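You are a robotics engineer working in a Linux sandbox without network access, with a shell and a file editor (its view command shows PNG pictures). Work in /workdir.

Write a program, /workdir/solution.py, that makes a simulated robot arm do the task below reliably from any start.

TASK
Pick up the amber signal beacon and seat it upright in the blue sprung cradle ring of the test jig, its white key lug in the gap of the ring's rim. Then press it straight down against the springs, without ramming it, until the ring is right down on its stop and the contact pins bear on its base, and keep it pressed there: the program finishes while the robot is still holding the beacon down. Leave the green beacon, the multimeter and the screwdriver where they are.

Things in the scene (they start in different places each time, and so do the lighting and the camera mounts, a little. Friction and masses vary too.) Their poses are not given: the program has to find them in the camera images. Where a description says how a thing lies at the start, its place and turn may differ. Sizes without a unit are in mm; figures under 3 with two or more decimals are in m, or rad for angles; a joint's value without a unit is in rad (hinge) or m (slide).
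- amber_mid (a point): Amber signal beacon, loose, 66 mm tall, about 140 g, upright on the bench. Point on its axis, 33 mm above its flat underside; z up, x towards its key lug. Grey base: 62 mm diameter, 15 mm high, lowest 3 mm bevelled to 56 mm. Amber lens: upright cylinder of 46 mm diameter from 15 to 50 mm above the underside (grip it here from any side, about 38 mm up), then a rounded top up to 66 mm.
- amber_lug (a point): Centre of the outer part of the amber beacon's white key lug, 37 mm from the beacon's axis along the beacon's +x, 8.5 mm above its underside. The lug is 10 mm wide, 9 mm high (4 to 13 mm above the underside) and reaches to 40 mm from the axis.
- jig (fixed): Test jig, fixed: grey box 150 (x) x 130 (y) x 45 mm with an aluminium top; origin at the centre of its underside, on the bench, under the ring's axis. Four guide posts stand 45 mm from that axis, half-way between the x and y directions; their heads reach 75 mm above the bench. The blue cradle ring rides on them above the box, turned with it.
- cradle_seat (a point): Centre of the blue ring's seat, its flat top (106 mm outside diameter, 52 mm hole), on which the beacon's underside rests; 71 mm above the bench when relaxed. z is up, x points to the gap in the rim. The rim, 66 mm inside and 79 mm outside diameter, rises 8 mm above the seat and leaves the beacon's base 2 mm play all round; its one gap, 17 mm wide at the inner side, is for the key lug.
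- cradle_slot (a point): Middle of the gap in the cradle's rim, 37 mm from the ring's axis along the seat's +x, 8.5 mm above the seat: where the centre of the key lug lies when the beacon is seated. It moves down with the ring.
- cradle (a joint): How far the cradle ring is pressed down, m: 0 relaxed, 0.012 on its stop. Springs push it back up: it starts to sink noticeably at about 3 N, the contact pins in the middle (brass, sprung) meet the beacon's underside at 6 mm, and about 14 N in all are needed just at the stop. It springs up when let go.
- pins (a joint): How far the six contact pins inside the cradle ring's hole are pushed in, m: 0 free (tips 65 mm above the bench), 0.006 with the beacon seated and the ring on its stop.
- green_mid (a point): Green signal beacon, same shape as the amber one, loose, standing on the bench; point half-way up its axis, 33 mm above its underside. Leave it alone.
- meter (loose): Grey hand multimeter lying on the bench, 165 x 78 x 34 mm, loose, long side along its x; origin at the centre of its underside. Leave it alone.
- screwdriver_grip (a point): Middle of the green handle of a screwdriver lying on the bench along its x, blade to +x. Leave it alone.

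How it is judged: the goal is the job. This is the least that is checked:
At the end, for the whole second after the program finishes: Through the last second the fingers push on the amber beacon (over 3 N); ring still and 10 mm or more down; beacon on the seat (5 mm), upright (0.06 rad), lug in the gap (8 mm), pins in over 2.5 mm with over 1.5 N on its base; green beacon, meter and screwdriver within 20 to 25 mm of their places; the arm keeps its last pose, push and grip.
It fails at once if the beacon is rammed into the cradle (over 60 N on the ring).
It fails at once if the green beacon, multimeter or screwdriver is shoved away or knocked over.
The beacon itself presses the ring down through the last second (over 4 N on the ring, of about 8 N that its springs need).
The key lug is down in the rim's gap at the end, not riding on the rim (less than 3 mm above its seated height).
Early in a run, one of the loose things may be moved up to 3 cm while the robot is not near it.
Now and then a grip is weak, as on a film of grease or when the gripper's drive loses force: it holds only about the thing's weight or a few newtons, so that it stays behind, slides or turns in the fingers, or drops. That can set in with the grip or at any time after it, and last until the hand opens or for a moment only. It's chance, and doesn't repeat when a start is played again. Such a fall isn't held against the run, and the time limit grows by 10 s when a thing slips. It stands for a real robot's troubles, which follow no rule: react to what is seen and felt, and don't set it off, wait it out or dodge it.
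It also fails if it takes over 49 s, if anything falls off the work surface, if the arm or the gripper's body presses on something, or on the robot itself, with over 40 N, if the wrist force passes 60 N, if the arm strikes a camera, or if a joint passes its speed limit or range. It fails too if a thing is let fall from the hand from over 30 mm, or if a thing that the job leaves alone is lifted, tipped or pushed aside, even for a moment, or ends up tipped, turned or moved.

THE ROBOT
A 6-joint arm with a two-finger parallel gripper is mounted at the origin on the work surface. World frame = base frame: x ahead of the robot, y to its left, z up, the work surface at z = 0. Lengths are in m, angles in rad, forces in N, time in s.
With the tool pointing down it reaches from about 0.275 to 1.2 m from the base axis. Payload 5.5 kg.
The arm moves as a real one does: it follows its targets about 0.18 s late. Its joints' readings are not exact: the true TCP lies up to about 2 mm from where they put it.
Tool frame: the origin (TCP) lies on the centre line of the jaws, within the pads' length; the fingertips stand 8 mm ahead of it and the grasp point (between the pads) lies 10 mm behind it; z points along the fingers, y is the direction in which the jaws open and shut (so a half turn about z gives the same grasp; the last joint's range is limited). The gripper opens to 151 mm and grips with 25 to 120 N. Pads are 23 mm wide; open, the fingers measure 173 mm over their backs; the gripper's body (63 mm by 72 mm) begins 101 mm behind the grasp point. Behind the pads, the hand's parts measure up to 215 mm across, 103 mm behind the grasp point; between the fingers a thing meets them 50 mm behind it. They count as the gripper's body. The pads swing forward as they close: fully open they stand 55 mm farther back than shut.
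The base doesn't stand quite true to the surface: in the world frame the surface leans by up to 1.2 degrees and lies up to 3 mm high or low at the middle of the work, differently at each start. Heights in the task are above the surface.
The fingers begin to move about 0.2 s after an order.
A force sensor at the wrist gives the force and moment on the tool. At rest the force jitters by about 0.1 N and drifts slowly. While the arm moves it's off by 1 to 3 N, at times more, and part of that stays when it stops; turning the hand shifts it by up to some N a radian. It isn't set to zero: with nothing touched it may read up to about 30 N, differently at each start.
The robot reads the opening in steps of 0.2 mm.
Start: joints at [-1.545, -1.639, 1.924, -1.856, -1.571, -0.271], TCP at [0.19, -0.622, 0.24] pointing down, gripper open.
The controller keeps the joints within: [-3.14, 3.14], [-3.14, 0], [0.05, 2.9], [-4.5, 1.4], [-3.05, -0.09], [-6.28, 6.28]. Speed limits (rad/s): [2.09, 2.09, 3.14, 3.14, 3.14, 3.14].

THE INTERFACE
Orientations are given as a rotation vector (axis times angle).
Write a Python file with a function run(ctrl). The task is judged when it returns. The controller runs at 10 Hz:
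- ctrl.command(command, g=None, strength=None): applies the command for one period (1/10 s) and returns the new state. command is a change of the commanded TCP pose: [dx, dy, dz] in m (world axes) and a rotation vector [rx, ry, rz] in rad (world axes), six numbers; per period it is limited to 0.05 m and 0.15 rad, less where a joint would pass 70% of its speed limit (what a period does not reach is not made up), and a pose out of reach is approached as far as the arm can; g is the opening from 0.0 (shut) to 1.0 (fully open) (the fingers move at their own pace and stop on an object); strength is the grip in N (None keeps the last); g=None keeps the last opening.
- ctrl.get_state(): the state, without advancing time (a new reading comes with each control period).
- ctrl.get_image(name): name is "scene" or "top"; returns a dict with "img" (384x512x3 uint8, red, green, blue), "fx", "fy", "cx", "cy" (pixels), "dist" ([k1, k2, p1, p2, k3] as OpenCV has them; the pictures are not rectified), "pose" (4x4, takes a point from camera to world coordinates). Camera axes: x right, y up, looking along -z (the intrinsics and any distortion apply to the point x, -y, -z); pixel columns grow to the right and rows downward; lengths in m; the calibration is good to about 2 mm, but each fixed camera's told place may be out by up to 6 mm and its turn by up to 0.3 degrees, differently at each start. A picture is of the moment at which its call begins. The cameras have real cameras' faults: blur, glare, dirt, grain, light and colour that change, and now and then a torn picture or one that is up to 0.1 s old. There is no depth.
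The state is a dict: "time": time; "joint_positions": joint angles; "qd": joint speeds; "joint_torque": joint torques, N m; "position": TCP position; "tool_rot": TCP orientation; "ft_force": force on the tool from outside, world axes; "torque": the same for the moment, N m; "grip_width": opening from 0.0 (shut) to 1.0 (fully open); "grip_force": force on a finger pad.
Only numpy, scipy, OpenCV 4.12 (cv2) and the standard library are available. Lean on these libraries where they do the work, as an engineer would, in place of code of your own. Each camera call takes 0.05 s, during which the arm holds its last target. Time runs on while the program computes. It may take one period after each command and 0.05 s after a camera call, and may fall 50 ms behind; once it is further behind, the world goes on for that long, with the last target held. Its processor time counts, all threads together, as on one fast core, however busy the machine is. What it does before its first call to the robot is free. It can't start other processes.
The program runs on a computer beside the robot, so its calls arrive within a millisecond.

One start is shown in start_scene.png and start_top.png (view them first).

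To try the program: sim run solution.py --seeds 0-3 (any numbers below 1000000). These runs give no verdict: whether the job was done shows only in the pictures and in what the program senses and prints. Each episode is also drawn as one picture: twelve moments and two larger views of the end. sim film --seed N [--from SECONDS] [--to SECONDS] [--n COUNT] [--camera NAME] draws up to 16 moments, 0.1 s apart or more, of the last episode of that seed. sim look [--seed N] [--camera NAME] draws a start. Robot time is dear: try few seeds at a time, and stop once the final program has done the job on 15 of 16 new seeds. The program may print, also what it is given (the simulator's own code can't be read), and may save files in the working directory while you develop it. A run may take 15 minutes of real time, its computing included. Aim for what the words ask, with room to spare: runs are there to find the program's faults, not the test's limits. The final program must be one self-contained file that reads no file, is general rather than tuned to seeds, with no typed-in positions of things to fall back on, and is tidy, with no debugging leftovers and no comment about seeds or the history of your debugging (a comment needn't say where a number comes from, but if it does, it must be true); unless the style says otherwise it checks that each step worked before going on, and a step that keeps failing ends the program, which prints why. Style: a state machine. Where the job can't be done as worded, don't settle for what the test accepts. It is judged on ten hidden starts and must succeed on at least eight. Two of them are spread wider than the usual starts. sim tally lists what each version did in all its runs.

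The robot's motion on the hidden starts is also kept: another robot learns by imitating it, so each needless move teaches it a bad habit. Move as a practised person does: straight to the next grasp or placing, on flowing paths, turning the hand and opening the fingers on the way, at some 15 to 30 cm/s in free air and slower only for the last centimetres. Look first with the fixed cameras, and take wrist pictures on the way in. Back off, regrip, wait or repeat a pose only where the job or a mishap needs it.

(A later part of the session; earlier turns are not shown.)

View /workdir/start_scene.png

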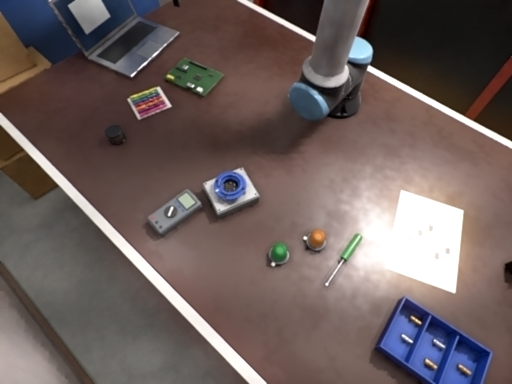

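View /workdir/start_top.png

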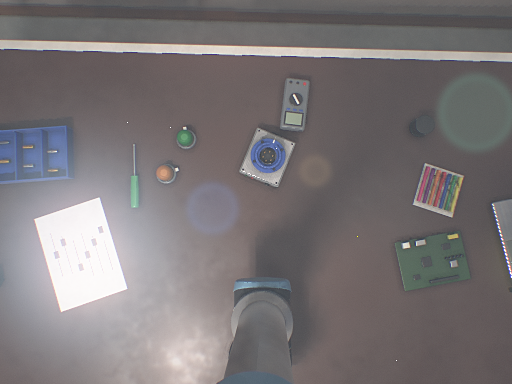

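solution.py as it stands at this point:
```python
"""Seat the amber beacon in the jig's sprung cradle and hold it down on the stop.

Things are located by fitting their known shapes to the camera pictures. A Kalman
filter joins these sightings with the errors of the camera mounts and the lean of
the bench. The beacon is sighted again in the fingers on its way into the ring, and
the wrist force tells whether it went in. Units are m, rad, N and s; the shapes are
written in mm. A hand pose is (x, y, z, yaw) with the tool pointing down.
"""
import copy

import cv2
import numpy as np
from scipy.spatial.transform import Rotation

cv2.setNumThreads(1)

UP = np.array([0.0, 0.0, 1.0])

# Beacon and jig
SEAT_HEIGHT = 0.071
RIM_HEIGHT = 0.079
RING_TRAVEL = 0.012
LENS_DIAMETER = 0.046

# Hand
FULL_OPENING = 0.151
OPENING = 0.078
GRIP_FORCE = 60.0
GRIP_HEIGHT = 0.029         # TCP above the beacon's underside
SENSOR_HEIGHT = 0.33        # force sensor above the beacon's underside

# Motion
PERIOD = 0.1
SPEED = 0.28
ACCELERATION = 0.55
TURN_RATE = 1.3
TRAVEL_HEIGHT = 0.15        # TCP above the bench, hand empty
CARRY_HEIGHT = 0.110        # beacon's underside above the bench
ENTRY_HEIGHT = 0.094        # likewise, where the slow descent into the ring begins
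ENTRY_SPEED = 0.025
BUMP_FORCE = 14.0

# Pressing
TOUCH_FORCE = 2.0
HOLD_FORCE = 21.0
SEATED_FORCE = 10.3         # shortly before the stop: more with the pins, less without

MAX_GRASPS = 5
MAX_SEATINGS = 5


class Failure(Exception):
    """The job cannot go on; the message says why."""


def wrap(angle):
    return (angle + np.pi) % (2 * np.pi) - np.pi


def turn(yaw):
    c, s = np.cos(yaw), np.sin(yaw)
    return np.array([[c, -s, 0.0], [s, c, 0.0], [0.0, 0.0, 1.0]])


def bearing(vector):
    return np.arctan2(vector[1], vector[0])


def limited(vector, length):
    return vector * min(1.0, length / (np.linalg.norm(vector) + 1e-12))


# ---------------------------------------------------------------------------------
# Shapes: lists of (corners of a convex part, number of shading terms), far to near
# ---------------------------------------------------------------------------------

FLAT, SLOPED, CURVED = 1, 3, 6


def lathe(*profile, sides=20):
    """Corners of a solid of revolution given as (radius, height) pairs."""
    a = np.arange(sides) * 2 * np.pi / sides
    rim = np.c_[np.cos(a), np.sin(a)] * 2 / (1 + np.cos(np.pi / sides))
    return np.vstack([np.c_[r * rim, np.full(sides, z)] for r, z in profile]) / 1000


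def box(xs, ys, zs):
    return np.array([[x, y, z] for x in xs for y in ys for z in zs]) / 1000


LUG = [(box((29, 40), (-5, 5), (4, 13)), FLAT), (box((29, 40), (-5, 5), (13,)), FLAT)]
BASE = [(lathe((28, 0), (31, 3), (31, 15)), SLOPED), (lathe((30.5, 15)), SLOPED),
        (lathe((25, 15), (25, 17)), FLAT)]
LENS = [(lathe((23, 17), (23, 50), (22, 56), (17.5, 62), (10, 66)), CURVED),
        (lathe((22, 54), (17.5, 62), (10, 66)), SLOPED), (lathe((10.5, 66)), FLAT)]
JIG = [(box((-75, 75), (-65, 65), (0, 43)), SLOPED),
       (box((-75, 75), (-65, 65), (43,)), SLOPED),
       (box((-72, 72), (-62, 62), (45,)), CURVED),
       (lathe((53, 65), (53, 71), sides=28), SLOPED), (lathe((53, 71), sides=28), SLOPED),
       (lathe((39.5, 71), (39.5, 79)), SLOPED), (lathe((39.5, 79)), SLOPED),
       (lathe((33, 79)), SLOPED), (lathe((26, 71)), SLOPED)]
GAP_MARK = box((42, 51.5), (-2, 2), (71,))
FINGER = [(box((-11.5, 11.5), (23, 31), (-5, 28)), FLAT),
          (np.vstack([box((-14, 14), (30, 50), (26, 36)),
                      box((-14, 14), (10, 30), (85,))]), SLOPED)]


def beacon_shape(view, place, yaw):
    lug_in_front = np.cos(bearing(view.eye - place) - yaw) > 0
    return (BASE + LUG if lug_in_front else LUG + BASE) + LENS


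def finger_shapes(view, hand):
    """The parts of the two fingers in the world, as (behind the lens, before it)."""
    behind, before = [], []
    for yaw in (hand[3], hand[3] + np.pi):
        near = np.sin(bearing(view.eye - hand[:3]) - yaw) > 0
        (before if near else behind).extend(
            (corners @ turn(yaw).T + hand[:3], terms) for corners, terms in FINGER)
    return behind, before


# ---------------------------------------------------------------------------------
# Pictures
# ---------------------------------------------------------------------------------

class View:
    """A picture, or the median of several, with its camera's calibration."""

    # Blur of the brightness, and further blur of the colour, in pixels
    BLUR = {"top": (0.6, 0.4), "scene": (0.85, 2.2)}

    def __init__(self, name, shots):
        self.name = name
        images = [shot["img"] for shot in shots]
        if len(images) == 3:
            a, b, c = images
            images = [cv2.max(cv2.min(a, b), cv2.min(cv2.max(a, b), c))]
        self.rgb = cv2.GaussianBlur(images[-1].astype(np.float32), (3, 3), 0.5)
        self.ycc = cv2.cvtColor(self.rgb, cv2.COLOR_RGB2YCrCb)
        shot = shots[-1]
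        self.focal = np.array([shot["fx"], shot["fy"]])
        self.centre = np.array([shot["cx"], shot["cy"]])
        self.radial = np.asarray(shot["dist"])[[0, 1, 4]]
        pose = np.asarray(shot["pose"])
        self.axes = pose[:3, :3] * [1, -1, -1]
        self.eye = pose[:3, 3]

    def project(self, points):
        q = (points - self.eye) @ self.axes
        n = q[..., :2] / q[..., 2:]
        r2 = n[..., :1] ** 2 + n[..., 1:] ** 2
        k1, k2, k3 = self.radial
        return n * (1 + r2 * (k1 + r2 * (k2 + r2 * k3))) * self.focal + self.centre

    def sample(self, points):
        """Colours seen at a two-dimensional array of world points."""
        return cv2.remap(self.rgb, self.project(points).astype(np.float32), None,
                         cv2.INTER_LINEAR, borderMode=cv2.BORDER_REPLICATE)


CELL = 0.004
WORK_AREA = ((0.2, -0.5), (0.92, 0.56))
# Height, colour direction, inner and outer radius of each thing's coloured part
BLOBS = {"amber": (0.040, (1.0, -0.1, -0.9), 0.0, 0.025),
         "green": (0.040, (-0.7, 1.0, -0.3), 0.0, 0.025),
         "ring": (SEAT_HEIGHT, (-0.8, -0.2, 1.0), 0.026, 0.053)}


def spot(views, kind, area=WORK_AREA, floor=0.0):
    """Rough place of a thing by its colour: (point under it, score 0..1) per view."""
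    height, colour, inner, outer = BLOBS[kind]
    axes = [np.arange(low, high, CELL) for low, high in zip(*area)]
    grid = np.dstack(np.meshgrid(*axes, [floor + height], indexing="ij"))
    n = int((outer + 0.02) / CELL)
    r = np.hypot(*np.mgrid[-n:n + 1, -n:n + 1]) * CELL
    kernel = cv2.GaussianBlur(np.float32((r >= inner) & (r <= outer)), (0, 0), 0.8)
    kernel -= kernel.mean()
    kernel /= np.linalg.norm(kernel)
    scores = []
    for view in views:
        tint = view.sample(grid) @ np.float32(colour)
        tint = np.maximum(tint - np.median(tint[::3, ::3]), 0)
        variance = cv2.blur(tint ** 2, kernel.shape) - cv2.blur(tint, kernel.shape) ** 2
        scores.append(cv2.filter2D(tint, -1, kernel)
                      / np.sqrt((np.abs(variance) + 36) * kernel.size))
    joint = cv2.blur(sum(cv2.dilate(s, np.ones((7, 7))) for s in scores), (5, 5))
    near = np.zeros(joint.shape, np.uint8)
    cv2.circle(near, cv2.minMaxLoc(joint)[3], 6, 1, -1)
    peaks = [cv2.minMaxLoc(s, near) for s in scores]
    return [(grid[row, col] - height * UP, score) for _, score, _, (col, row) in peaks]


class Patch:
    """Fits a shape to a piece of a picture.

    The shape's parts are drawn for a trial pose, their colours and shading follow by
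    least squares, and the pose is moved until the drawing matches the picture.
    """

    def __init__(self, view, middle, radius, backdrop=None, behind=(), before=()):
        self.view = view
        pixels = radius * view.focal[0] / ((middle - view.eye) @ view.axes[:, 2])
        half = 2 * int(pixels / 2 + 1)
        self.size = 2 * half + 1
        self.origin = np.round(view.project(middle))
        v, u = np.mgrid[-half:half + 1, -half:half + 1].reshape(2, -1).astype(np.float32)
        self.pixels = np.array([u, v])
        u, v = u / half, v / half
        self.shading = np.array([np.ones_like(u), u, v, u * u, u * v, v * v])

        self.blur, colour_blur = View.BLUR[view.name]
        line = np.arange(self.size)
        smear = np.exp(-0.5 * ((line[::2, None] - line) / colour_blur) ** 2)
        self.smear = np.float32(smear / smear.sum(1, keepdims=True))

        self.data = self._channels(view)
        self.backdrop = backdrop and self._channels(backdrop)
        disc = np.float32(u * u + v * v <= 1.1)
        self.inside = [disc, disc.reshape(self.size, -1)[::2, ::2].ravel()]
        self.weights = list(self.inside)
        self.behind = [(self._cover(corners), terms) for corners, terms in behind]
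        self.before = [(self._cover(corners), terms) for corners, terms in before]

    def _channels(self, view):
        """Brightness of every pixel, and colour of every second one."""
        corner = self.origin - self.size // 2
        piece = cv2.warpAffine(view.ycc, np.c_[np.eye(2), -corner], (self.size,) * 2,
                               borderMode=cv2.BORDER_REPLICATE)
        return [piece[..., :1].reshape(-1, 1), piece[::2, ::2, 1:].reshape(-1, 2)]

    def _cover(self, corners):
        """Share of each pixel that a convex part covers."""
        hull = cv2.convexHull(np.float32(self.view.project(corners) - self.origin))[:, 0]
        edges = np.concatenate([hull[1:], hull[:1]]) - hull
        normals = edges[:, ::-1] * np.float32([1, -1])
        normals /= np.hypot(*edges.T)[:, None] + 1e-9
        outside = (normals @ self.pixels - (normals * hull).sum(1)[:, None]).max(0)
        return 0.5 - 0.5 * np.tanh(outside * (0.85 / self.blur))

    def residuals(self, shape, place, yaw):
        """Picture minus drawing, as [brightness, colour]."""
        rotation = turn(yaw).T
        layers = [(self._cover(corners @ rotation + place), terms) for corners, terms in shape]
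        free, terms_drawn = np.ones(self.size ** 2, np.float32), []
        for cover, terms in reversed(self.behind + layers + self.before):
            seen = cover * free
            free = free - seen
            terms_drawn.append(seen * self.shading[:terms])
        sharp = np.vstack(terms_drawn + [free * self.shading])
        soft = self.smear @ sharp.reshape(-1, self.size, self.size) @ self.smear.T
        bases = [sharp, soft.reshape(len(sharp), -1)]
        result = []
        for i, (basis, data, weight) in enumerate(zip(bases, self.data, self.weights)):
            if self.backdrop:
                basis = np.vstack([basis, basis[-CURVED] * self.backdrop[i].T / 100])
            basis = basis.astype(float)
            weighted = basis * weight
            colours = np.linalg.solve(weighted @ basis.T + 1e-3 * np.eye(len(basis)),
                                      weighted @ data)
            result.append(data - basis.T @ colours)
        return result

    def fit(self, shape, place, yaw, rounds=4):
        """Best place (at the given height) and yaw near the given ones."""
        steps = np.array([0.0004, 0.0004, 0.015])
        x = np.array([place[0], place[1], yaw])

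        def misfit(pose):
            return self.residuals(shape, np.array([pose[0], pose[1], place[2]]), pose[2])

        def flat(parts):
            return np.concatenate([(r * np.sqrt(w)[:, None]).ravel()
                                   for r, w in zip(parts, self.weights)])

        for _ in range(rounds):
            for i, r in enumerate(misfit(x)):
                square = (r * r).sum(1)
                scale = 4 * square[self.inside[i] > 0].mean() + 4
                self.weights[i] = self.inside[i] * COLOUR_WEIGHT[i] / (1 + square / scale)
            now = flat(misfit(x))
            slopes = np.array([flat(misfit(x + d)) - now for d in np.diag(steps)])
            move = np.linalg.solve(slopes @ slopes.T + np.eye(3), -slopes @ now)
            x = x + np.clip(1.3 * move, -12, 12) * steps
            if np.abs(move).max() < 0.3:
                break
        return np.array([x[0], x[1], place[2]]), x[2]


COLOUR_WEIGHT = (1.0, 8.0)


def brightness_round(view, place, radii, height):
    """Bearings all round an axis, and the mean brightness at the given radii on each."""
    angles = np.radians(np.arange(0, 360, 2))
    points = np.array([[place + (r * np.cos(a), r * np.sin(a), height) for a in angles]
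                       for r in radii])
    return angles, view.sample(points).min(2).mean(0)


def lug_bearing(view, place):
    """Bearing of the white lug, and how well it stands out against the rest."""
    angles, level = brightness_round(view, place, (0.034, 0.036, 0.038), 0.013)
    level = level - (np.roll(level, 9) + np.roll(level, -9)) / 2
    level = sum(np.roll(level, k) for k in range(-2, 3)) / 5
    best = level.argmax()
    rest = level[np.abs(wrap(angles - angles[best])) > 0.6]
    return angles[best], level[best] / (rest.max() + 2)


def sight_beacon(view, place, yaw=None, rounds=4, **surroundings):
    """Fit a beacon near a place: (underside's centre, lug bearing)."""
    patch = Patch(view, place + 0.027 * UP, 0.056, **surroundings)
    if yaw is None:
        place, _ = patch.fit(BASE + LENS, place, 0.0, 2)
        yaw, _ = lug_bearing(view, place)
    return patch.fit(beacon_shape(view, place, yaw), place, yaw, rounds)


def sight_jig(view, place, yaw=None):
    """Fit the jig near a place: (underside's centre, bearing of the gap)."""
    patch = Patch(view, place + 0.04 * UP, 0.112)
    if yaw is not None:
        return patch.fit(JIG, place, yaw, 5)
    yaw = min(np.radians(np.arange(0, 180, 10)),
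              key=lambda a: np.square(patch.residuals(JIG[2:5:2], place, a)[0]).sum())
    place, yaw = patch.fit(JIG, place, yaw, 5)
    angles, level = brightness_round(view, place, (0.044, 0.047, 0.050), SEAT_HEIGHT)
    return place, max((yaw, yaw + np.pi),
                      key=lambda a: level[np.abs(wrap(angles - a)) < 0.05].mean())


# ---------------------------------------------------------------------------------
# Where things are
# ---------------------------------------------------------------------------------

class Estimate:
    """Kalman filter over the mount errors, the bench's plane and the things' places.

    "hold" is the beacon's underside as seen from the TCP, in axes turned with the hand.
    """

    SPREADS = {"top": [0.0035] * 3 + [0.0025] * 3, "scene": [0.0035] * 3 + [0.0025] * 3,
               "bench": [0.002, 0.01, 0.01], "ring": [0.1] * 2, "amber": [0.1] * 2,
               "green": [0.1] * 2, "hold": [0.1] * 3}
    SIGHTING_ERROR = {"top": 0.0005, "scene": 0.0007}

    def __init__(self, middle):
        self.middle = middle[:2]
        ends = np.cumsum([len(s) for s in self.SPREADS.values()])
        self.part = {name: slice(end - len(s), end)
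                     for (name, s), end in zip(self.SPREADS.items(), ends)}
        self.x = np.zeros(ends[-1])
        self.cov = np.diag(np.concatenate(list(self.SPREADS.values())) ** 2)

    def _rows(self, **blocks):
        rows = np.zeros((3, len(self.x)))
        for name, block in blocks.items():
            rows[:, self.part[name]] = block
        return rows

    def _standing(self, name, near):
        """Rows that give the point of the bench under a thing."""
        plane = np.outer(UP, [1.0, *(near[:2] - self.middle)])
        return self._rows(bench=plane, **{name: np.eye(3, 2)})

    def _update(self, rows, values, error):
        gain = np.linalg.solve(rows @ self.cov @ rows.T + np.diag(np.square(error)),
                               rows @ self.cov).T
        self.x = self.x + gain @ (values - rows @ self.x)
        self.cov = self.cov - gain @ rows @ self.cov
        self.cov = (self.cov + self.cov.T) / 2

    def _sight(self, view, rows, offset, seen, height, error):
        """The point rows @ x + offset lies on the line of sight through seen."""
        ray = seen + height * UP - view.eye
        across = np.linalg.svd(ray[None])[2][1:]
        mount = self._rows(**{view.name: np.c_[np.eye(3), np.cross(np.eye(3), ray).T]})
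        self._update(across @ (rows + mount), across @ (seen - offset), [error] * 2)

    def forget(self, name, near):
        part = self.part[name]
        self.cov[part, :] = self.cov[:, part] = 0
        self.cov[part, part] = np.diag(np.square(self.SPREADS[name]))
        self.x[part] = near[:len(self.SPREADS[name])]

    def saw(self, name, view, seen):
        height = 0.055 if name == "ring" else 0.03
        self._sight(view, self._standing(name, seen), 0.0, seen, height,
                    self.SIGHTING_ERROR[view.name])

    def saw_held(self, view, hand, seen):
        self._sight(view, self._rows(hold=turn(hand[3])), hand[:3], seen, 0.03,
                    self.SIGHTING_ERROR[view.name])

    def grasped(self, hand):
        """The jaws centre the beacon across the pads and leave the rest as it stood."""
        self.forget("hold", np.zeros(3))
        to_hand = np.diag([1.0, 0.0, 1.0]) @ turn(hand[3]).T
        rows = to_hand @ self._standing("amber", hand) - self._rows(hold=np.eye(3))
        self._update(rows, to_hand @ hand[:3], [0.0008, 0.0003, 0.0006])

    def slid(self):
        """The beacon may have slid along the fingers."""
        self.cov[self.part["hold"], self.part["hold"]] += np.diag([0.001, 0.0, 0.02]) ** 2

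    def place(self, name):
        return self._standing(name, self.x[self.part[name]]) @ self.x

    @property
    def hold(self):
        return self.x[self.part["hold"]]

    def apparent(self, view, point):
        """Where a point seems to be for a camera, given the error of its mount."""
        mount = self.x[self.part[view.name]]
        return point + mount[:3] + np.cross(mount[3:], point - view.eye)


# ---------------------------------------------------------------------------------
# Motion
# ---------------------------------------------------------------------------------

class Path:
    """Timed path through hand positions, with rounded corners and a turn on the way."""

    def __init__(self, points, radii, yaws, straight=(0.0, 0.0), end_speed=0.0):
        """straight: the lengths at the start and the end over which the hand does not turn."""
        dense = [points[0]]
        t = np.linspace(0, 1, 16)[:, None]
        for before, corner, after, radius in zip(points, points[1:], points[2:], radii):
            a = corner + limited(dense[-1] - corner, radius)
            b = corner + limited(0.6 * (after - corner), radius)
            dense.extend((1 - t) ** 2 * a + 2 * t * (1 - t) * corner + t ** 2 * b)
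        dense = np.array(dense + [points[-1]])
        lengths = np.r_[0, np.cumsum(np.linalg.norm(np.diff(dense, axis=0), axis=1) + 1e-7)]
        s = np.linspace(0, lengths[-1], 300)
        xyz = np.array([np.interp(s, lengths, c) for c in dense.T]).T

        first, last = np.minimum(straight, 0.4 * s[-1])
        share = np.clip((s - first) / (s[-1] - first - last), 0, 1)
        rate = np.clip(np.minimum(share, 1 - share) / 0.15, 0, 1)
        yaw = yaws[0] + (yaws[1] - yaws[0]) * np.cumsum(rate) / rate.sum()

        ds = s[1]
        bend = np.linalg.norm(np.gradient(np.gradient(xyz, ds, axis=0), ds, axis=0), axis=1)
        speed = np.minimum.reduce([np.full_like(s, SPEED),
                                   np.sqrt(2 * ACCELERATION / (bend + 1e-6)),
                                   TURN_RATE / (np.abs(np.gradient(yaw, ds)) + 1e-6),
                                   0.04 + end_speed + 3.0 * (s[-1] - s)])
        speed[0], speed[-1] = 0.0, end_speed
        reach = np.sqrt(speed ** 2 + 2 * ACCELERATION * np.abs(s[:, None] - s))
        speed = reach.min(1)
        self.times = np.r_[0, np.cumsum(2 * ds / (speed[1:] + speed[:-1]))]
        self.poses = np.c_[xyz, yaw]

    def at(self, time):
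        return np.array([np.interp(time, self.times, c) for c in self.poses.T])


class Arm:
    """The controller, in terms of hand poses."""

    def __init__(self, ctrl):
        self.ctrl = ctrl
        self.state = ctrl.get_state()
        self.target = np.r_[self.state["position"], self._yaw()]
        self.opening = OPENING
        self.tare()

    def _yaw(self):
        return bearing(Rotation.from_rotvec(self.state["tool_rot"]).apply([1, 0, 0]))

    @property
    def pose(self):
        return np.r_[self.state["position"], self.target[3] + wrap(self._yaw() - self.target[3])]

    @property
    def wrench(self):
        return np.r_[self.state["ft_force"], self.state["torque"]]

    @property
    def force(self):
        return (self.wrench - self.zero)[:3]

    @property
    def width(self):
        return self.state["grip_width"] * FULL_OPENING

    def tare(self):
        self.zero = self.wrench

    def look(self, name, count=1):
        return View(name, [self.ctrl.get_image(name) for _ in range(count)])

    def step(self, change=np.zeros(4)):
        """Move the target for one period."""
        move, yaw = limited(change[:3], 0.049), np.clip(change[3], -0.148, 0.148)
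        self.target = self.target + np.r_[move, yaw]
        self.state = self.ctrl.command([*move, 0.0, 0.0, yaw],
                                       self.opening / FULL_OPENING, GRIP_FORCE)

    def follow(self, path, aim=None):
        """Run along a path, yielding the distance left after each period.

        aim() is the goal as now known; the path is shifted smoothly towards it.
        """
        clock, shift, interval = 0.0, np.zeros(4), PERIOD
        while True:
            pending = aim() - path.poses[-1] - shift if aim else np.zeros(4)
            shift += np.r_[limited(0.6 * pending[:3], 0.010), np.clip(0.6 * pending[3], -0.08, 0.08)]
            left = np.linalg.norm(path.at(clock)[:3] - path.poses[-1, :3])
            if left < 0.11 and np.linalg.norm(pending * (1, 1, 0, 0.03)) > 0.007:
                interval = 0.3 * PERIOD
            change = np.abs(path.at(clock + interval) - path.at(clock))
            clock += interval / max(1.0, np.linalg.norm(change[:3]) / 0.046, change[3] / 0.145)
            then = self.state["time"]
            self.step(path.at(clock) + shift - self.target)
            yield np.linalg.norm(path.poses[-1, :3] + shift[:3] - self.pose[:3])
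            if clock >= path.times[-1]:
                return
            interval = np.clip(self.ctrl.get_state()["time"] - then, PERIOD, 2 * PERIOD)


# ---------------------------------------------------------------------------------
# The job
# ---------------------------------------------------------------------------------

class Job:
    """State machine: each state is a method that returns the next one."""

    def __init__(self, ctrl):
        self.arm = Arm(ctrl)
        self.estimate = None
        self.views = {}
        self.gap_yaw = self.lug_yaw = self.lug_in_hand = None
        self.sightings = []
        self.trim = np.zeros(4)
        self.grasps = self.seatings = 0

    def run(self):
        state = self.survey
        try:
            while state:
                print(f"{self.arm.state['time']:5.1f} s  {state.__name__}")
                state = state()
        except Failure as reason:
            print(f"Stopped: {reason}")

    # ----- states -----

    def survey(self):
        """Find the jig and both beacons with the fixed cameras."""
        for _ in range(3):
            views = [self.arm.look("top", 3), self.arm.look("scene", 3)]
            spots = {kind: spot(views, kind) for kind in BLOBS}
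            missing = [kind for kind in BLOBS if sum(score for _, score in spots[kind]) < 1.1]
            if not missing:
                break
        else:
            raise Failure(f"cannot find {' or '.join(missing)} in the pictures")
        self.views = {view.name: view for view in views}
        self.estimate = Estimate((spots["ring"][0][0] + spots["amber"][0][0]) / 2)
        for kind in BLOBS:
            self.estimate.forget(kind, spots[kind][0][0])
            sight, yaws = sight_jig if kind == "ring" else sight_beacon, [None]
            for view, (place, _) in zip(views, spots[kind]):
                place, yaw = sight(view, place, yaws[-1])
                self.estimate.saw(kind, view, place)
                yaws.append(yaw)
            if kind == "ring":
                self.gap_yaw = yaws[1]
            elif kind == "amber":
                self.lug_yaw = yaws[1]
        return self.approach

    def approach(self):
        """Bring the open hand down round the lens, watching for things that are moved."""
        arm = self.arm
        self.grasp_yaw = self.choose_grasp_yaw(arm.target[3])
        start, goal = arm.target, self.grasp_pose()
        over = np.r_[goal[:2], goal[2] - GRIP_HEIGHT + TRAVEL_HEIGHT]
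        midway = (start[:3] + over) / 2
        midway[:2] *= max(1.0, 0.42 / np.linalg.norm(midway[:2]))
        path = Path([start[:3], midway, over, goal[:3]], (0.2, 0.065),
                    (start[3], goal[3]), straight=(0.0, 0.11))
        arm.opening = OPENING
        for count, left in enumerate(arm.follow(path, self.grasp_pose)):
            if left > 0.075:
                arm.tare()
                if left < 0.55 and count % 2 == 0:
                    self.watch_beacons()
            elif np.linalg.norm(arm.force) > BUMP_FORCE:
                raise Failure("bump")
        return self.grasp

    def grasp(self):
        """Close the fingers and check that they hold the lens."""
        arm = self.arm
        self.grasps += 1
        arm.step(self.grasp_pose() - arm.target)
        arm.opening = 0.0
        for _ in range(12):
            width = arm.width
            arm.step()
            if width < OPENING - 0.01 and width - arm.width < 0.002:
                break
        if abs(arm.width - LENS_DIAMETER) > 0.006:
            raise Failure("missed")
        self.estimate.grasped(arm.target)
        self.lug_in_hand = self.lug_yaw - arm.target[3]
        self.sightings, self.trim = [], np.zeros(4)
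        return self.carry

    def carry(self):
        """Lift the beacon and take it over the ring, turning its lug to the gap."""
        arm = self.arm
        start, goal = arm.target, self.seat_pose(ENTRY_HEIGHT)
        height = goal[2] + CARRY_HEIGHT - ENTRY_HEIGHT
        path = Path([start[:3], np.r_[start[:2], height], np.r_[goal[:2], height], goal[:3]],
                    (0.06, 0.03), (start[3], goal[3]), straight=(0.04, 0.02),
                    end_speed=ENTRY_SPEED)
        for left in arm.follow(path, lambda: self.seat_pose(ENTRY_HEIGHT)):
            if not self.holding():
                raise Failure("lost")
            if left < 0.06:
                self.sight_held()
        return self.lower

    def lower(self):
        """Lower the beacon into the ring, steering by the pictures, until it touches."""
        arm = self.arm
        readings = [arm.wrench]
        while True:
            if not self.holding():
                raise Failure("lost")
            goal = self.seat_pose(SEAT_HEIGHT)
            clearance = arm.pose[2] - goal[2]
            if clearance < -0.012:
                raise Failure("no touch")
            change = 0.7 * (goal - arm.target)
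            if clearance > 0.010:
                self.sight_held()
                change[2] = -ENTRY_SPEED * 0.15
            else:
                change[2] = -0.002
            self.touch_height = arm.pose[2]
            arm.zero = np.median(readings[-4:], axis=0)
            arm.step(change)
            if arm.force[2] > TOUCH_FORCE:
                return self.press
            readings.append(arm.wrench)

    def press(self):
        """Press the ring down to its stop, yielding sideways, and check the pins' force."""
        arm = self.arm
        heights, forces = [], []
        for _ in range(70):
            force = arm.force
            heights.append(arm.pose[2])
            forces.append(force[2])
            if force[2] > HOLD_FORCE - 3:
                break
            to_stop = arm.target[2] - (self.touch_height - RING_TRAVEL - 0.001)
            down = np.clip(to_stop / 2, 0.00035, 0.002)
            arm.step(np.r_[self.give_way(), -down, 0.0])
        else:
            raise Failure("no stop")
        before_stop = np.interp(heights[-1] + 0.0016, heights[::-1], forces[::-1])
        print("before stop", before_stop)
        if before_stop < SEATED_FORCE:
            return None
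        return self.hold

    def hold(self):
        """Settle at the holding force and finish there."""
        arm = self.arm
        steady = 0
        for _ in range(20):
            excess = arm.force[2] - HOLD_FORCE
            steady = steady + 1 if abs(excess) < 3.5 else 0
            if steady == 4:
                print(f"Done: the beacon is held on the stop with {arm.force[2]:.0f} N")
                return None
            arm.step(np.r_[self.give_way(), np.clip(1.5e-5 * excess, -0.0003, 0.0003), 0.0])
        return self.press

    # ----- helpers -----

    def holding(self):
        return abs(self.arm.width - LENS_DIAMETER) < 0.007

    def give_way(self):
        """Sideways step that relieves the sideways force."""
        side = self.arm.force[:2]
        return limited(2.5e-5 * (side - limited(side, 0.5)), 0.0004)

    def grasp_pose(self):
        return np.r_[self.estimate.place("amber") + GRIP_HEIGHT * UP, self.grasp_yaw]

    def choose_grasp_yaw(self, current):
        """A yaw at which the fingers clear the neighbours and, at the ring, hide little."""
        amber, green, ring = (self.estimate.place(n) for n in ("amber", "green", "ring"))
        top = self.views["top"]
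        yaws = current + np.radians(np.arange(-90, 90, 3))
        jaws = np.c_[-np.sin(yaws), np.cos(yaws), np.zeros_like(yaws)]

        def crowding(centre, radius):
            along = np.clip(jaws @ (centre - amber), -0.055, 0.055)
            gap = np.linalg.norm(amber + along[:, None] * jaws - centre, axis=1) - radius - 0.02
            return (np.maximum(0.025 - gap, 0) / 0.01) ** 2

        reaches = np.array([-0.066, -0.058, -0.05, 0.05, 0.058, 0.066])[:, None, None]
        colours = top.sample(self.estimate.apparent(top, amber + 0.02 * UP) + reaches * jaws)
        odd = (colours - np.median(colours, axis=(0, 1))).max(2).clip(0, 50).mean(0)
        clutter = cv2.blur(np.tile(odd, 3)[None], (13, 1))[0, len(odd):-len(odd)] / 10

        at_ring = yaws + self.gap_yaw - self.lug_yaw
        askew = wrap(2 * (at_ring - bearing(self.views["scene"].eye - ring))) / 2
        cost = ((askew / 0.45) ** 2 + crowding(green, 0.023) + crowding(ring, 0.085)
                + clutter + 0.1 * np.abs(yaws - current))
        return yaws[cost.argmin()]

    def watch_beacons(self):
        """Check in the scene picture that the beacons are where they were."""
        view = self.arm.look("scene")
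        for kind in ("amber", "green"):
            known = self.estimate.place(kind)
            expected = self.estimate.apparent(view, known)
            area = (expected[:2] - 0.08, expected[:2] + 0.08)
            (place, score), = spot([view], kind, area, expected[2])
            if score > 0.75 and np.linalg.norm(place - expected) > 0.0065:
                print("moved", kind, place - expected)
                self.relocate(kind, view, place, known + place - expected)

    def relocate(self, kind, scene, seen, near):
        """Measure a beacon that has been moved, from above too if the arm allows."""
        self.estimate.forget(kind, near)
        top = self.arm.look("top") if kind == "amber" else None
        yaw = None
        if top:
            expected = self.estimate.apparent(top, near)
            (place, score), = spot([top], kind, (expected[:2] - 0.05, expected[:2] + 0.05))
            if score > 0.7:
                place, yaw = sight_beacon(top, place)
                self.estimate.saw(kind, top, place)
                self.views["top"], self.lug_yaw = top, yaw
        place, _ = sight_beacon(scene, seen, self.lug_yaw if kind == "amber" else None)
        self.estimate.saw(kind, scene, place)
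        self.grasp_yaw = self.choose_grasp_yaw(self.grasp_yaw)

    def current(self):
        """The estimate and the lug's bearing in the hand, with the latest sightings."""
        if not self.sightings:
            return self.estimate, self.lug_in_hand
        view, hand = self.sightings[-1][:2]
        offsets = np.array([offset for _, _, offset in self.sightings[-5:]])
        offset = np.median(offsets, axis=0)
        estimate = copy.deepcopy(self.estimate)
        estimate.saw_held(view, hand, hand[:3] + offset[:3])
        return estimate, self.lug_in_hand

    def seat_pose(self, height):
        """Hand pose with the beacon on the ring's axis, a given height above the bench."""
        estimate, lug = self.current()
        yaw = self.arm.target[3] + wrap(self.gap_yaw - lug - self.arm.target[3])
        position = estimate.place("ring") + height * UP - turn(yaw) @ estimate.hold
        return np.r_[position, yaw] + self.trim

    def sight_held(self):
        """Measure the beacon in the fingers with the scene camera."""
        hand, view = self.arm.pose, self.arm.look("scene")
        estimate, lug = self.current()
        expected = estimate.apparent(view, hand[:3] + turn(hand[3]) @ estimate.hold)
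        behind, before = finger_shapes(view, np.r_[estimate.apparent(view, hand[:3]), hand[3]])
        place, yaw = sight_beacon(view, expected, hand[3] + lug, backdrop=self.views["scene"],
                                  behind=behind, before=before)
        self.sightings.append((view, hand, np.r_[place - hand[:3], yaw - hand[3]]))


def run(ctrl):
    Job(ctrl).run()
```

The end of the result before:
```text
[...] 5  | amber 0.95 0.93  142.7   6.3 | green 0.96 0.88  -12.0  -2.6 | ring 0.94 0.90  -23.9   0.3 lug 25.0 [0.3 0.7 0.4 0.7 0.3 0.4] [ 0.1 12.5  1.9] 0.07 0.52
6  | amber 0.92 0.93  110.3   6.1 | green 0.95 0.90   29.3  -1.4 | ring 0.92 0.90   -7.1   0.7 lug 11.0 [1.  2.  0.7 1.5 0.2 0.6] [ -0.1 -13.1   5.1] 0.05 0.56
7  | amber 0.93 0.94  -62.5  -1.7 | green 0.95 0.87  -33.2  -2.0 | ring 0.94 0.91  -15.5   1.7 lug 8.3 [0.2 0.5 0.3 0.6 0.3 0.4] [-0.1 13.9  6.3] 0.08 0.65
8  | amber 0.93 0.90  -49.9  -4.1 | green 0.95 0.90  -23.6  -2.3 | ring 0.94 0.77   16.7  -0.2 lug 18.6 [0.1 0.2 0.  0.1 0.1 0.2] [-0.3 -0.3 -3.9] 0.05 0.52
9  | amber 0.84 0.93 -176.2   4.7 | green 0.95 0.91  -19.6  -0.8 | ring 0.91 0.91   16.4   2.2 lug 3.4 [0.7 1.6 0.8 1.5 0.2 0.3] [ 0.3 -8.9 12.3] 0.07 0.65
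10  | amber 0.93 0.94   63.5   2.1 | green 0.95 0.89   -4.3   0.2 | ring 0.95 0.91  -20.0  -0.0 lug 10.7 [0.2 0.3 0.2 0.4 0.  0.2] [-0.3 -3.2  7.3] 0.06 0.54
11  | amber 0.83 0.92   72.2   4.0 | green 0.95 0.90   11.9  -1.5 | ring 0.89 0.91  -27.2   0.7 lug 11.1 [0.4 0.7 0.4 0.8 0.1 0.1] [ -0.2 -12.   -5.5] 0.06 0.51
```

```bash
cd /workdir; cat > t6.py <<'E'
import solution as S
from solution import *
import pickle,time,itertools
from multiprocessing import Pool
np.set_printoptions(precision=2,suppress=True,linewidth=200)
D=[]
for k in range(12):
    d=pickle.load(open(f'd/cap{k}.pkl','rb'))
    V=[View(n,d[n][:3]) for n in('top','scene')]
    D.append((V,{kd:spot(V,kd) for kd in BLOBS}))
def pic(P,shape,p,y):
    r=P.residuals(shape,p,y);n=P.size
    a=P.data[0].reshape(n,n);b=r[0].reshape(n,n);c=r[1][:,0].reshape(n//2+1,-1)
    return np.vstack([cv2.resize(np.clip(x,0,255).astype(np.uint8),(150,150),interpolation=cv2.INTER_NEAREST) for x in(a,a-b,128+4*b,128+10*c)])
def one(a):
    k,cw,rounds=a;S.COLOUR_WEIGHT=(1,cw);V,sp=D[k]
    E=Estimate((sp['ring'][0][0]+sp['amber'][0][0])/2);seen=[];dy=[];pics=[]
    for kd in BLOBS:
        E.forget(kd,sp[kd][0][0]);ys=[None]
        for v,(p,s) in zip(V,sp[kd]):
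            p,y=sight_jig(v,p,ys[-1]) if kd=='ring' else sight_beacon(v,p,ys[-1],rounds)
            ys.append(y);E.saw(kd,v,p);seen.append((kd,v,p))
            if kd=='amber':
                P=Patch(v,p+.027*UP,.056);pics.append(pic(P,beacon_shape(v,p,y),p,y))
        dy.append(np.degrees(ys[2]-ys[1]))
    r=[np.linalg.norm(v.project(E.apparent(v,E.place(kd)))-v.project(p))*3 for kd,v,p in seen]
    return np.array(r),np.array(dy),E.x[E.part['bench']][1:]*1e3,np.vstack(pics)
if __name__=='__main__':
  with Pool(4) as pool:
    for cw,rounds in((0,12),(2,12),(8,4),(30,12),(100,12),(8,12)):
        o=pool.map(one,[(k,cw+1e-6,rounds) for k in range(12)])
        print(cw,rounds,*[np.sqrt(np.mean([x[i]**2 for x in o],0)) for i in range(3)],np.mean([x[2] for x in o],0))
    cv2.imwrite('f.png',np.hstack([x[3] for x in o]))
E
export OMP_NUM_THREADS=1; python3 t6.py
```

View /workdir/f.png

```text
0 12 [0.38 0.8  0.29 0.63 0.24 0.42] [7.93 2.87 1.13] [9.55 8.6 ] [-2.66  2.09]
2 12 [0.22 0.45 0.24 0.51 0.21 0.34] [8.   2.81 1.09] [7.75 7.89] [-0.87  1.9 ]
8 4 [0.5  1.05 0.43 0.89 0.26 0.5 ] [4.03 2.24 1.05] [11.81  9.39] [-2.18  6.66]
30 12 [0.22 0.46 0.23 0.48 0.21 0.35] [7.51 2.42 0.93] [7.93 8.16] [-0.45  2.17]
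100 12 [0.22 0.46 0.23 0.48 0.2  0.35] [7.09 2.21 0.73] [7.94 8.88] [-0.51  3.13]
8 12 [0.21 0.44 0.24 0.5  0.21 0.34] [7.86 2.7  1.05] [7.86 7.96] [-0.68  2.05]
```

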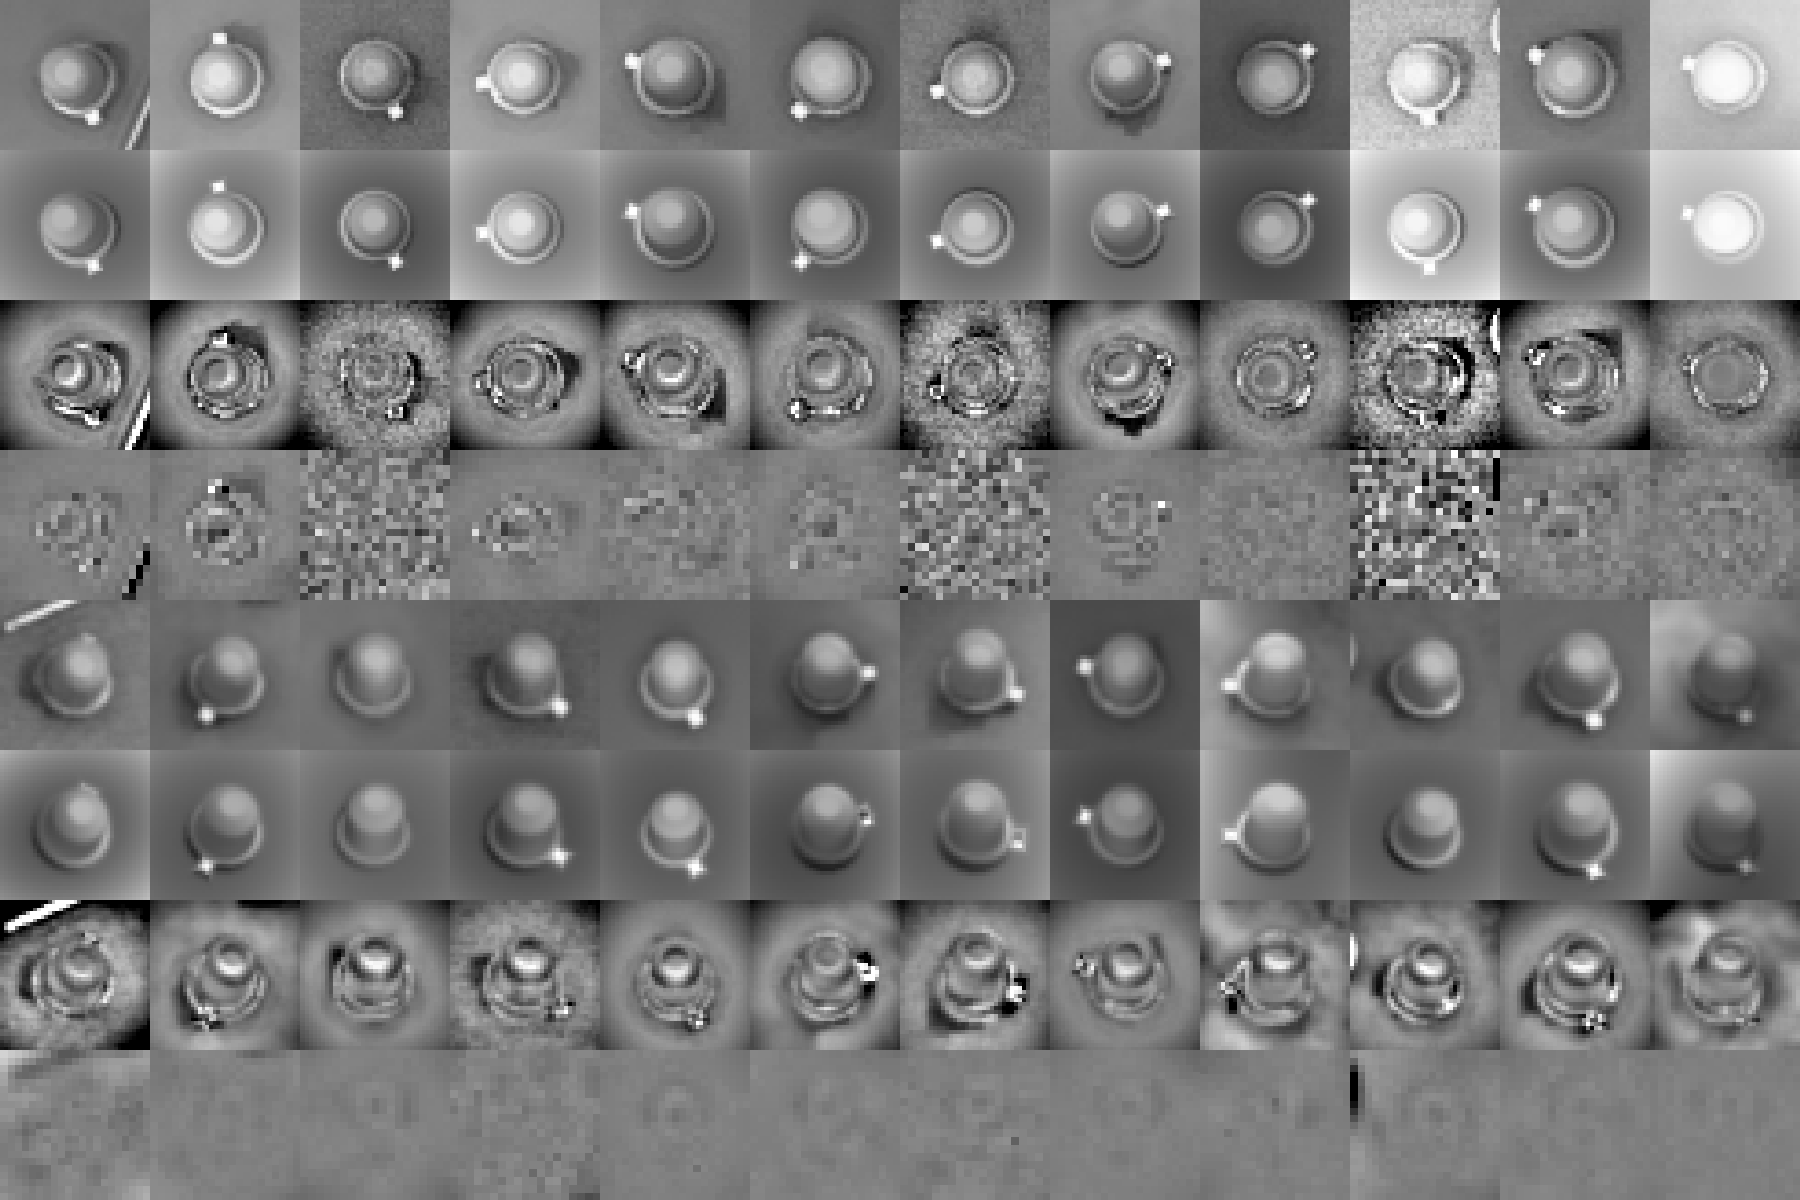

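```bash
cd /workdir; python3 - <<'E'
s=open('solution.py').read()
s=s.replace("LUG = [(box((29, 40), (-5, 5), (4, 13)), FLAT), (box((29, 40), (-5, 5), (13,)), FLAT)]","LUG = [(box((29, 40), (-5, 5), (9, 13)), FLAT)]")
s=s.replace("""    if yaw is None:
        place, _ = patch.fit(BASE + LENS, place, 0.0, 2)
""","""    place, _ = patch.fit(OUTLINE, place, 0.0, 3)
    if yaw is None:
""")
s=s.replace("JIG = [","OUTLINE = [(BASE[0][0], FLAT), (LENS[0][0], SLOPED)]\nJIG = [",1)
s=s.replace("def fit(self, shape, place, yaw, rounds=4):","def fit(self, shape, place, yaw, rounds=4):")
s=s.replace("            x = x + np.clip(1.3 * move, -12, 12) * steps\n","            x = x + np.clip(1.3 * move, -12, 12) * steps\n            if DBG: print(self.view.name, len(shape), move)\n")
s=s.replace("COLOUR_WEIGHT = (1.0, 8.0)","COLOUR_WEIGHT = (1.0, 8.0)\nDBG=0")
open('solution.py','w').write(s)
E
export OMP_NUM_THREADS=1; python3 t6.py; python3 -c "
import t6,solution
solution.DBG=1
t6.one((6,30,12))"
```

```text
0 12 [0.3  0.62 0.33 0.73 0.2  0.34] [6.58 5.68 1.13] [8.34 8.92] [-4.6   0.28]
2 12 [0.29 0.59 0.32 0.71 0.2  0.34] [6.24 5.58 1.09] [8.18 8.85] [-4.51  0.29]
8 4 [0.24 0.48 0.28 0.63 0.19 0.32] [5.73 5.14 1.05] [7.29 8.75] [-3.79  0.91]
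30 12 [0.2  0.4  0.23 0.53 0.2  0.34] [4.9  4.91 0.93] [7.17 9.1 ] [-1.91  1.18]
100 12 [0.2  0.41 0.21 0.47 0.2  0.35] [4.16 3.74 0.73] [7.01 8.86] [-1.18  2.06]
8 12 [0.23 0.46 0.27 0.61 0.2  0.33] [5.98 5.41 1.05] [7.24 9.05] [-3.23  0.77]
top 2 [ 1.18 -1.54 -2.17]
top 2 [ 0.2  -0.42  4.55]
top 2 [ 0.13 -0.37  1.12]
top 7 [ 0.47 -0.21 -0.01]
top 7 [ 0.38 -0.22  0.03]
top 7 [ 0.25 -0.19 -0.02]
scene 2 [ 8.15  6.13 -1.19]
scene 2 [ 4.79  4.42 -4.24]
scene 2 [ 0.73  0.92 -5.7 ]
scene 7 [ 1.47 -0.24  6.22]
scene 7 [ 0.77 -0.13 -0.21]
scene 7 [0.58 0.03 0.5 ]
scene 7 [0.45 0.12 0.38]
scene 7 [0.39 0.18 0.38]
scene 7 [0.31 0.19 0.34]
scene 7 [0.26 0.19 0.31]
scene 7 [0.24 0.19 0.31]
scene 7 [0.18 0.15 0.23]
top 2 [-1.42  1.19  7.96]
top 2 [ -0.83   0.25 -10.86]
top 2 [0.03 0.27 4.09]
top 7 [ 0.05 -0.4  -0.9 ]
top 7 [-0.14 -0.22  0.  ]
scene 2 [ 3.74  0.62 -0.92]
scene 2 [ 0.17 -0.26  1.98]
scene 2 [-0.07 -0.04  5.66]
scene 7 [1.31 0.57 0.33]
scene 7 [ 1.06  0.69 -0.21]
scene 7 [ 0.84  0.76 -0.42]
scene 7 [ 0.63  0.57 -0.41]
scene 7 [ 0.41  0.38 -0.35]
scene 7 [ 0.16  0.21 -0.24]
top 9 [-1.28  1.05  1.56]
top 9 [-1.15  0.97  0.79]
top 9 [-0.68  0.32  0.19]
top 9 [-0.37  0.1   0.07]
top 9 [-0.18  0.02  0.03]
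scene 9 [-1.   -0.59  0.38]
scene 9 [-0.37 -0.31  0.15]
scene 9 [-0.1  -0.17  0.08]
```

```bash
cd /workdir; cat > t7.py <<'E'
import solution as S
from solution import *
import sys
from t6 import D,Pool
S.COLOUR_WEIGHT=(1,30)
def bm(t,v,p,y):
    LUG=[(box((t[0],t[12]),(-t[13],t[13]),(t[14],13)),FLAT)]
    BASE=[(lathe((28,0),(31,3),(31,t[15])),SLOPED),(lathe((t[1],15)),SLOPED),(lathe((t[2],15),(t[2],t[3])),FLAT)]
    LENS=[(lathe((23,t[3]),(23,50),(t[4],56),(t[5],62),(t[6],66)),CURVED),(lathe((t[10],t[11]),(t[5],62),(t[6],66)),SLOPED),(lathe((t[16],t[17]),(t[6],66)),SLOPED),(lathe((t[7],66)),FLAT)]
    return (BASE+LUG if np.cos(bearing(v.eye-p)-y)>0 else LUG+BASE)+LENS
def jm(t,v,p,y):
    return [(box((-75,75),(-65,65),(0,t[0])),SLOPED),(box((-t[7],t[7]),(-t[7]+10,t[7]-10),(t[0],)),SLOPED),(box((-t[1],t[1]),(10-t[1],t[1]-10),(45,)),CURVED),
     (lathe((t[3],t[2]),(t[3],71),sides=28),SLOPED),(lathe((t[3],71),sides=28),SLOPED),(lathe((39.5,71),(39.5,79)),SLOPED),(lathe((39.5,79)),SLOPED),(lathe((33,79)),SLOPED),(lathe((26,71)),FLAT),(lathe((t[4],t[5])),FLAT),(lathe((t[6],t[10])),FLAT)]
B=sys.argv[1]=='b'
if B: t=np.array([29,30.5,25,17,22,17.5,10,10.5,.6,.85,22,54,40,5,8,14,17,62]);mk=bm
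else: t=np.array([43,72,65,53,26,65,22,74,.6,.85,50.]);mk=jm
st=np.full(len(t),.4);st[8:10]=.04
items=[]
for V,sp in D:
    for kd in (('amber','green') if B else('ring',)):
        y=None
        for c,(v,(p,s)) in enumerate(zip(V,sp[kd])):
            p,y=(sight_beacon if B else sight_jig)(v,p,y)
            items.append([Patch(v,p+(.027 if B else .04)*UP,.056 if B else .112),c,p,y])
def work(a):
    i,t,p,y=a;P,c=items[i][:2];P.blur=t[8+c]
    p,y=P.fit(mk(t,P.view,p,y),p,y,8)
    def f(t,p=p,y=y):
        P.blur=t[8+c]; return np.concatenate([(r*np.sqrt(w)[:,None]).ravel() for r,w in zip(P.residuals(mk(t,P.view,p,y),p,y),P.weights)])
    r=f(t);J=np.array([(f(t+d)-f(t-d))/2 for d in np.diag(st)]+[f(t,p+[3e-4,0,0])-r,f(t,p+[0,3e-4,0])-r,f(t,p,y+.01)-r]).T
    n=len(t);J=J[:,:n]-J[:,n:]@np.linalg.lstsq(J[:,n:],J[:,:n],rcond=None)[0]
    s=(r*r).mean()
    return p,y,J.T@J/s,J.T@r/s,s
with Pool(4) as pool:
  for it in range(12):
    o=pool.map(work,[(i,t,x[2],x[3]) for i,x in enumerate(items)])
    for x,r in zip(items,o): x[2:]=r[:2]
    H=sum(r[2] for r in o);g=sum(r[3] for r in o)
    dy=np.degrees([b[1]-a[1] for a,b in zip(o[::2],o[1::2])])
    if it%2: print(t,np.mean(np.log([r[4] for r in o])).round(3),np.median(abs(dy)).round(2))
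    t=t-np.clip(1.3*np.linalg.solve(H+np.eye(len(t))*3,g),-4,4)*st
print(dy)
E
export OMP_NUM_THREADS=1; python3 t7.py b; python3 t7.py j
```

```text
[29.6  31.05 25.   18.6  22.47 16.21 10.   10.01  0.6   1.01 21.04 54.15 39.1   4.53  9.6  12.4  16.38 62.96] 3.008 2.79
[30.24 31.56 25.13 19.6  22.1  15.16 10.    9.23  0.69  1.16 20.41 54.1  38.17  4.15 12.8  11.41 14.95 63.59] 2.962 1.61
[30.99 31.87 25.22 19.69 21.97 15.21 10.    8.67  0.8   1.23 20.22 55.04 37.36  3.5  15.08 11.39 13.15 62.08] 2.933 1.32
[31.44 32.06 25.22 19.39 22.3  15.38  9.75  7.85  0.87  1.26 20.43 57.19 36.83  3.02 15.94 11.36 11.19 59.27] 2.914 1.24
[31.69 32.12 25.25 19.3  22.44 15.38  9.95  6.35  0.91  1.28 20.72 58.2  36.46  2.74 16.24 11.35 10.98 57.13] 2.909 1.09
[31.78 32.11 25.26 19.2  22.52 15.38 10.27  5.51  0.93  1.29 20.82 58.43 36.32  2.63 16.21 11.32 10.99 56.9 ] 2.907 1.13
[ 0.16  1.52  3.    4.31  6.44  0.75  0.32  1.54 -0.96 -0.88 -0.86  0.7   1.52  2.16 -0.97 -0.6  -0.94 -4.16  0.81  1.28  3.22  1.94 -2.94  0.73]
[41.85 70.4  63.4  52.64 25.59 66.6  20.85 75.6   0.55  0.99 50.25] 4.152 0.76
[38.65 70.62 60.2  52.26 25.72 67.9  19.02 75.65  0.52  1.13 50.78] 4.129 0.77
[35.48 70.61 57.   52.14 25.87 68.3  16.96 75.77  0.52  1.17 52.38] 4.111 0.82
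[32.28 70.72 53.8  52.1  25.97 68.68 15.42 76.11  0.53  1.17 55.3 ] 4.091 0.56
[29.08 70.84 50.64 52.11 26.17 69.05 14.87 76.47  0.55  1.17 58.5 ] 4.077 0.48
[25.88 70.99 48.54 52.11 26.47 69.44 15.   76.89  0.58  1.2  61.7 ] 4.064 0.47
[ 0.32  1.73  1.68  1.46  0.28  0.02  0.51  0.99 -0.04  3.03  0.44  0.28]
```

```bash
cd /workdir; sed -i 's/COLOUR_WEIGHT = (1.0, 8.0)/COLOUR_WEIGHT = (1.0, 60.0)/' solution.py; cat > harness.py <<'E'

import pickle,time
class Rec:
    def __init__(s,c): s.c=c;s.ev=[]
    def get_state(s): return s.c.get_state()
    def command(s,a,g=None,strength=None):
        r=s.c.command(a,g,strength); s.ev.append(('cmd',list(a),g,r)); return r
    def get_image(s,n):
        r=s.c.get_image(n); s.ev.append(('img',n,r,s.c.get_state())); return r
def probe(job):
    arm=job.arm; base=arm.target.copy(); base[2]=job.touch_height+.0015
    def go(t,n):
        for i in range(n): arm.step((t-arm.target)/max(n-3-i,1))
    go(base,10); out={}
    for ax,stp in((0,.0004),(1,.0004),(3,.015)):
        e=[]
        for sg in(1,-1):
            arm.tare()
            for i in range(22):
                d=np.zeros(4);d[ax]=sg*stp;arm.step(d);w=arm.wrench-arm.zero
                if (abs(w[5])>.04 if ax==3 else np.hypot(w[3],w[4])>.3):break
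            e.append(arm.pose[ax]); arm.step(); out[ax,sg]=arm.wrench-arm.zero
            b=base.copy(); b[ax]=e[-1]-sg*stp*4; go(b,5)
        base[ax]=np.mean(e); out[ax]=e; go(base,4)
    out['centre']=base
    return out
def run(ctrl):
    rec=Rec(ctrl); job=Job(rec); out={}
    np.set_printoptions(precision=2,suppress=True,linewidth=200)
    try:
        job.run()
        out['n']=len(rec.ev); out['aim']=job.seat_pose(SEAT_HEIGHT); out['touch']=job.touch_height; out['end']=job.arm.pose
        print('stop - expected',(job.arm.pose[2]+.012-out['aim'][2])*1e3,'force',job.arm.force, 'lug',np.degrees([wrap(s[2][3]-job.lug_in_hand) for s in job.sightings]))
        if PROBE and job.arm.force[2]>17.5:
            p=out['probe']=probe(job)
            print('truth - aim',(p['centre']-out['aim'])*[1e3,1e3,0,57.3],'play',[np.diff(p[a])*k for a,k in((0,1e3),(1,1e3),(3,57.3))])
    finally:
        for e in rec.ev:
            if e[0]=='img': e[2]['img']=cv2.imencode('.png',e[2]['img'])[1]
        name='d/r_%d.pkl'%(rec.ev[0][2]['pose'][0,3]*1e6); print(name)
        pickle.dump((out,rec.ev),open(name,'wb'))
E
cat > dev.sh <<'E'
(cat solution.py; echo "PROBE=$2"; cat harness.py) > dev.py; sim run dev.py --seeds $1 | grep -v drawn
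E
bash dev.sh 0-3 1
```

```text
seed 0: ran (24.39 s, 0.59 s of it while the program computed)
  peaks (forces smoothed over 0.04 s; joint_speed as a share of its limit): {'wrist_N': 22.14, 'joint_speed': 0.55}
  printed:
      0.0 s  survey
      0.0 s  approach
    moved amber [-0.01  0.    0.  ]
    moved amber [-0.01  0.    0.  ]
    moved amber [-0.   -0.02 -0.  ]
    moved amber [-0.01  0.    0.  ]
    moved amber [-0.01  0.   -0.  ]
    moved amber [-0.01  0.   -0.  ]
      5.3 s  grasp
      6.0 s  carry
      8.9 s  lower
     10.2 s  press
    before stop 12.226600952826109
     11.7 s  hold
    Done: the beacon is held on the stop with 23 N
    stop - expected -0.6922527753670665 force [-3.97  1.7  22.77] lug [-1.75  3.33  4.59  4.78  0.21  3.31  2.23 -0.28]
    truth - aim [-1.01 -0.64  0.    6.99] play [array([-0.94]), array([-2.05]), array([-20.87])]
    d/r_440550.pkl
seed 1: ran (20.74 s, 0.39 s of it while the program computed)
  peaks (forces smoothed over 0.04 s; joint_speed as a share of its limit): {'wrist_N': 25.17, 'joint_speed': 0.51}
  printed:
      0.0 s  survey
      0.0 s  approach
    moved green [-0.01  0.    0.  ]
    moved amber [ 0.02 -0.01  0.  ]
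      4.7 s  grasp
      5.4 s  carry
      7.5 s  lower
      8.6 s  press
    before stop 12.664764052401274
     10.0 s  hold
    Done: the beacon is held on the stop with 19 N
    stop - expected 2.3711697811555354 force [ 0.68  0.24 18.96] lug [2.74 4.13 3.66 1.99 2.45 1.39 2.5  0.87 2.74]
    truth - aim [-1.39 -0.89  0.   -1.6 ] play [array([-0.97]), array([-2.42]), array([-12.27])]
    d/r_443014.pkl
seed 2: ran (34.44 s, 0.39 s of it while the program computed)
  peaks (forces smoothed over 0.04 s; joint_speed as a share of its limit): {'wrist_N': 25.83, 'joint_speed': 0.49}
  printed:
      0.0 s  survey
      0.0 s  approach
    moved amber [ 0.01  0.01 -0.  ]
      4.3 s  grasp
      5.0 s  carry
      7.6 s  lower
      8.8 s  press
    before stop 12.965184118525167
     13.4 s  hold
    Done: the beacon is held on the stop with 18 N
    stop - expected -11.71921585157698 force [ 0.01  0.65 18.18] lug [ 0.25  1.65 -3.34 -0.55 -1.37 -2.85 -0.15  0.38 -7.74]
    truth - aim [1.53 4.07 0.   6.99] play [array([-9.86]), array([-9.64]), array([-20.87])]
    d/r_429712.pkl
seed 3: ran (22.29 s, 0.29 s of it while the program computed)
  peaks (forces smoothed over 0.04 s; joint_speed as a share of its limit): {'wrist_N': 24.08, 'joint_speed': 0.38}
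  printed:
      0.0 s  survey
      0.0 s  approach
    moved amber [ 0.02 -0.01 -0.  ]
      4.5 s  grasp
      5.2 s  carry
      7.4 s  lower
      8.6 s  press
    before stop 12.276127817996311
      9.6 s  hold
    Done: the beacon is held on the stop with 18 N
    stop - expected 0.8382609377624584 force [-1.27  0.76 17.82] lug [ 2.31 -1.62  1.29  1.78  1.62  1.12  0.6  -2.5 ]
    truth - aim [-2.4  -0.35  0.   -2.03] play [array([-4.25]), array([-4.75]), array([-13.12])]
    d/r_422605.pkl
4 run
```

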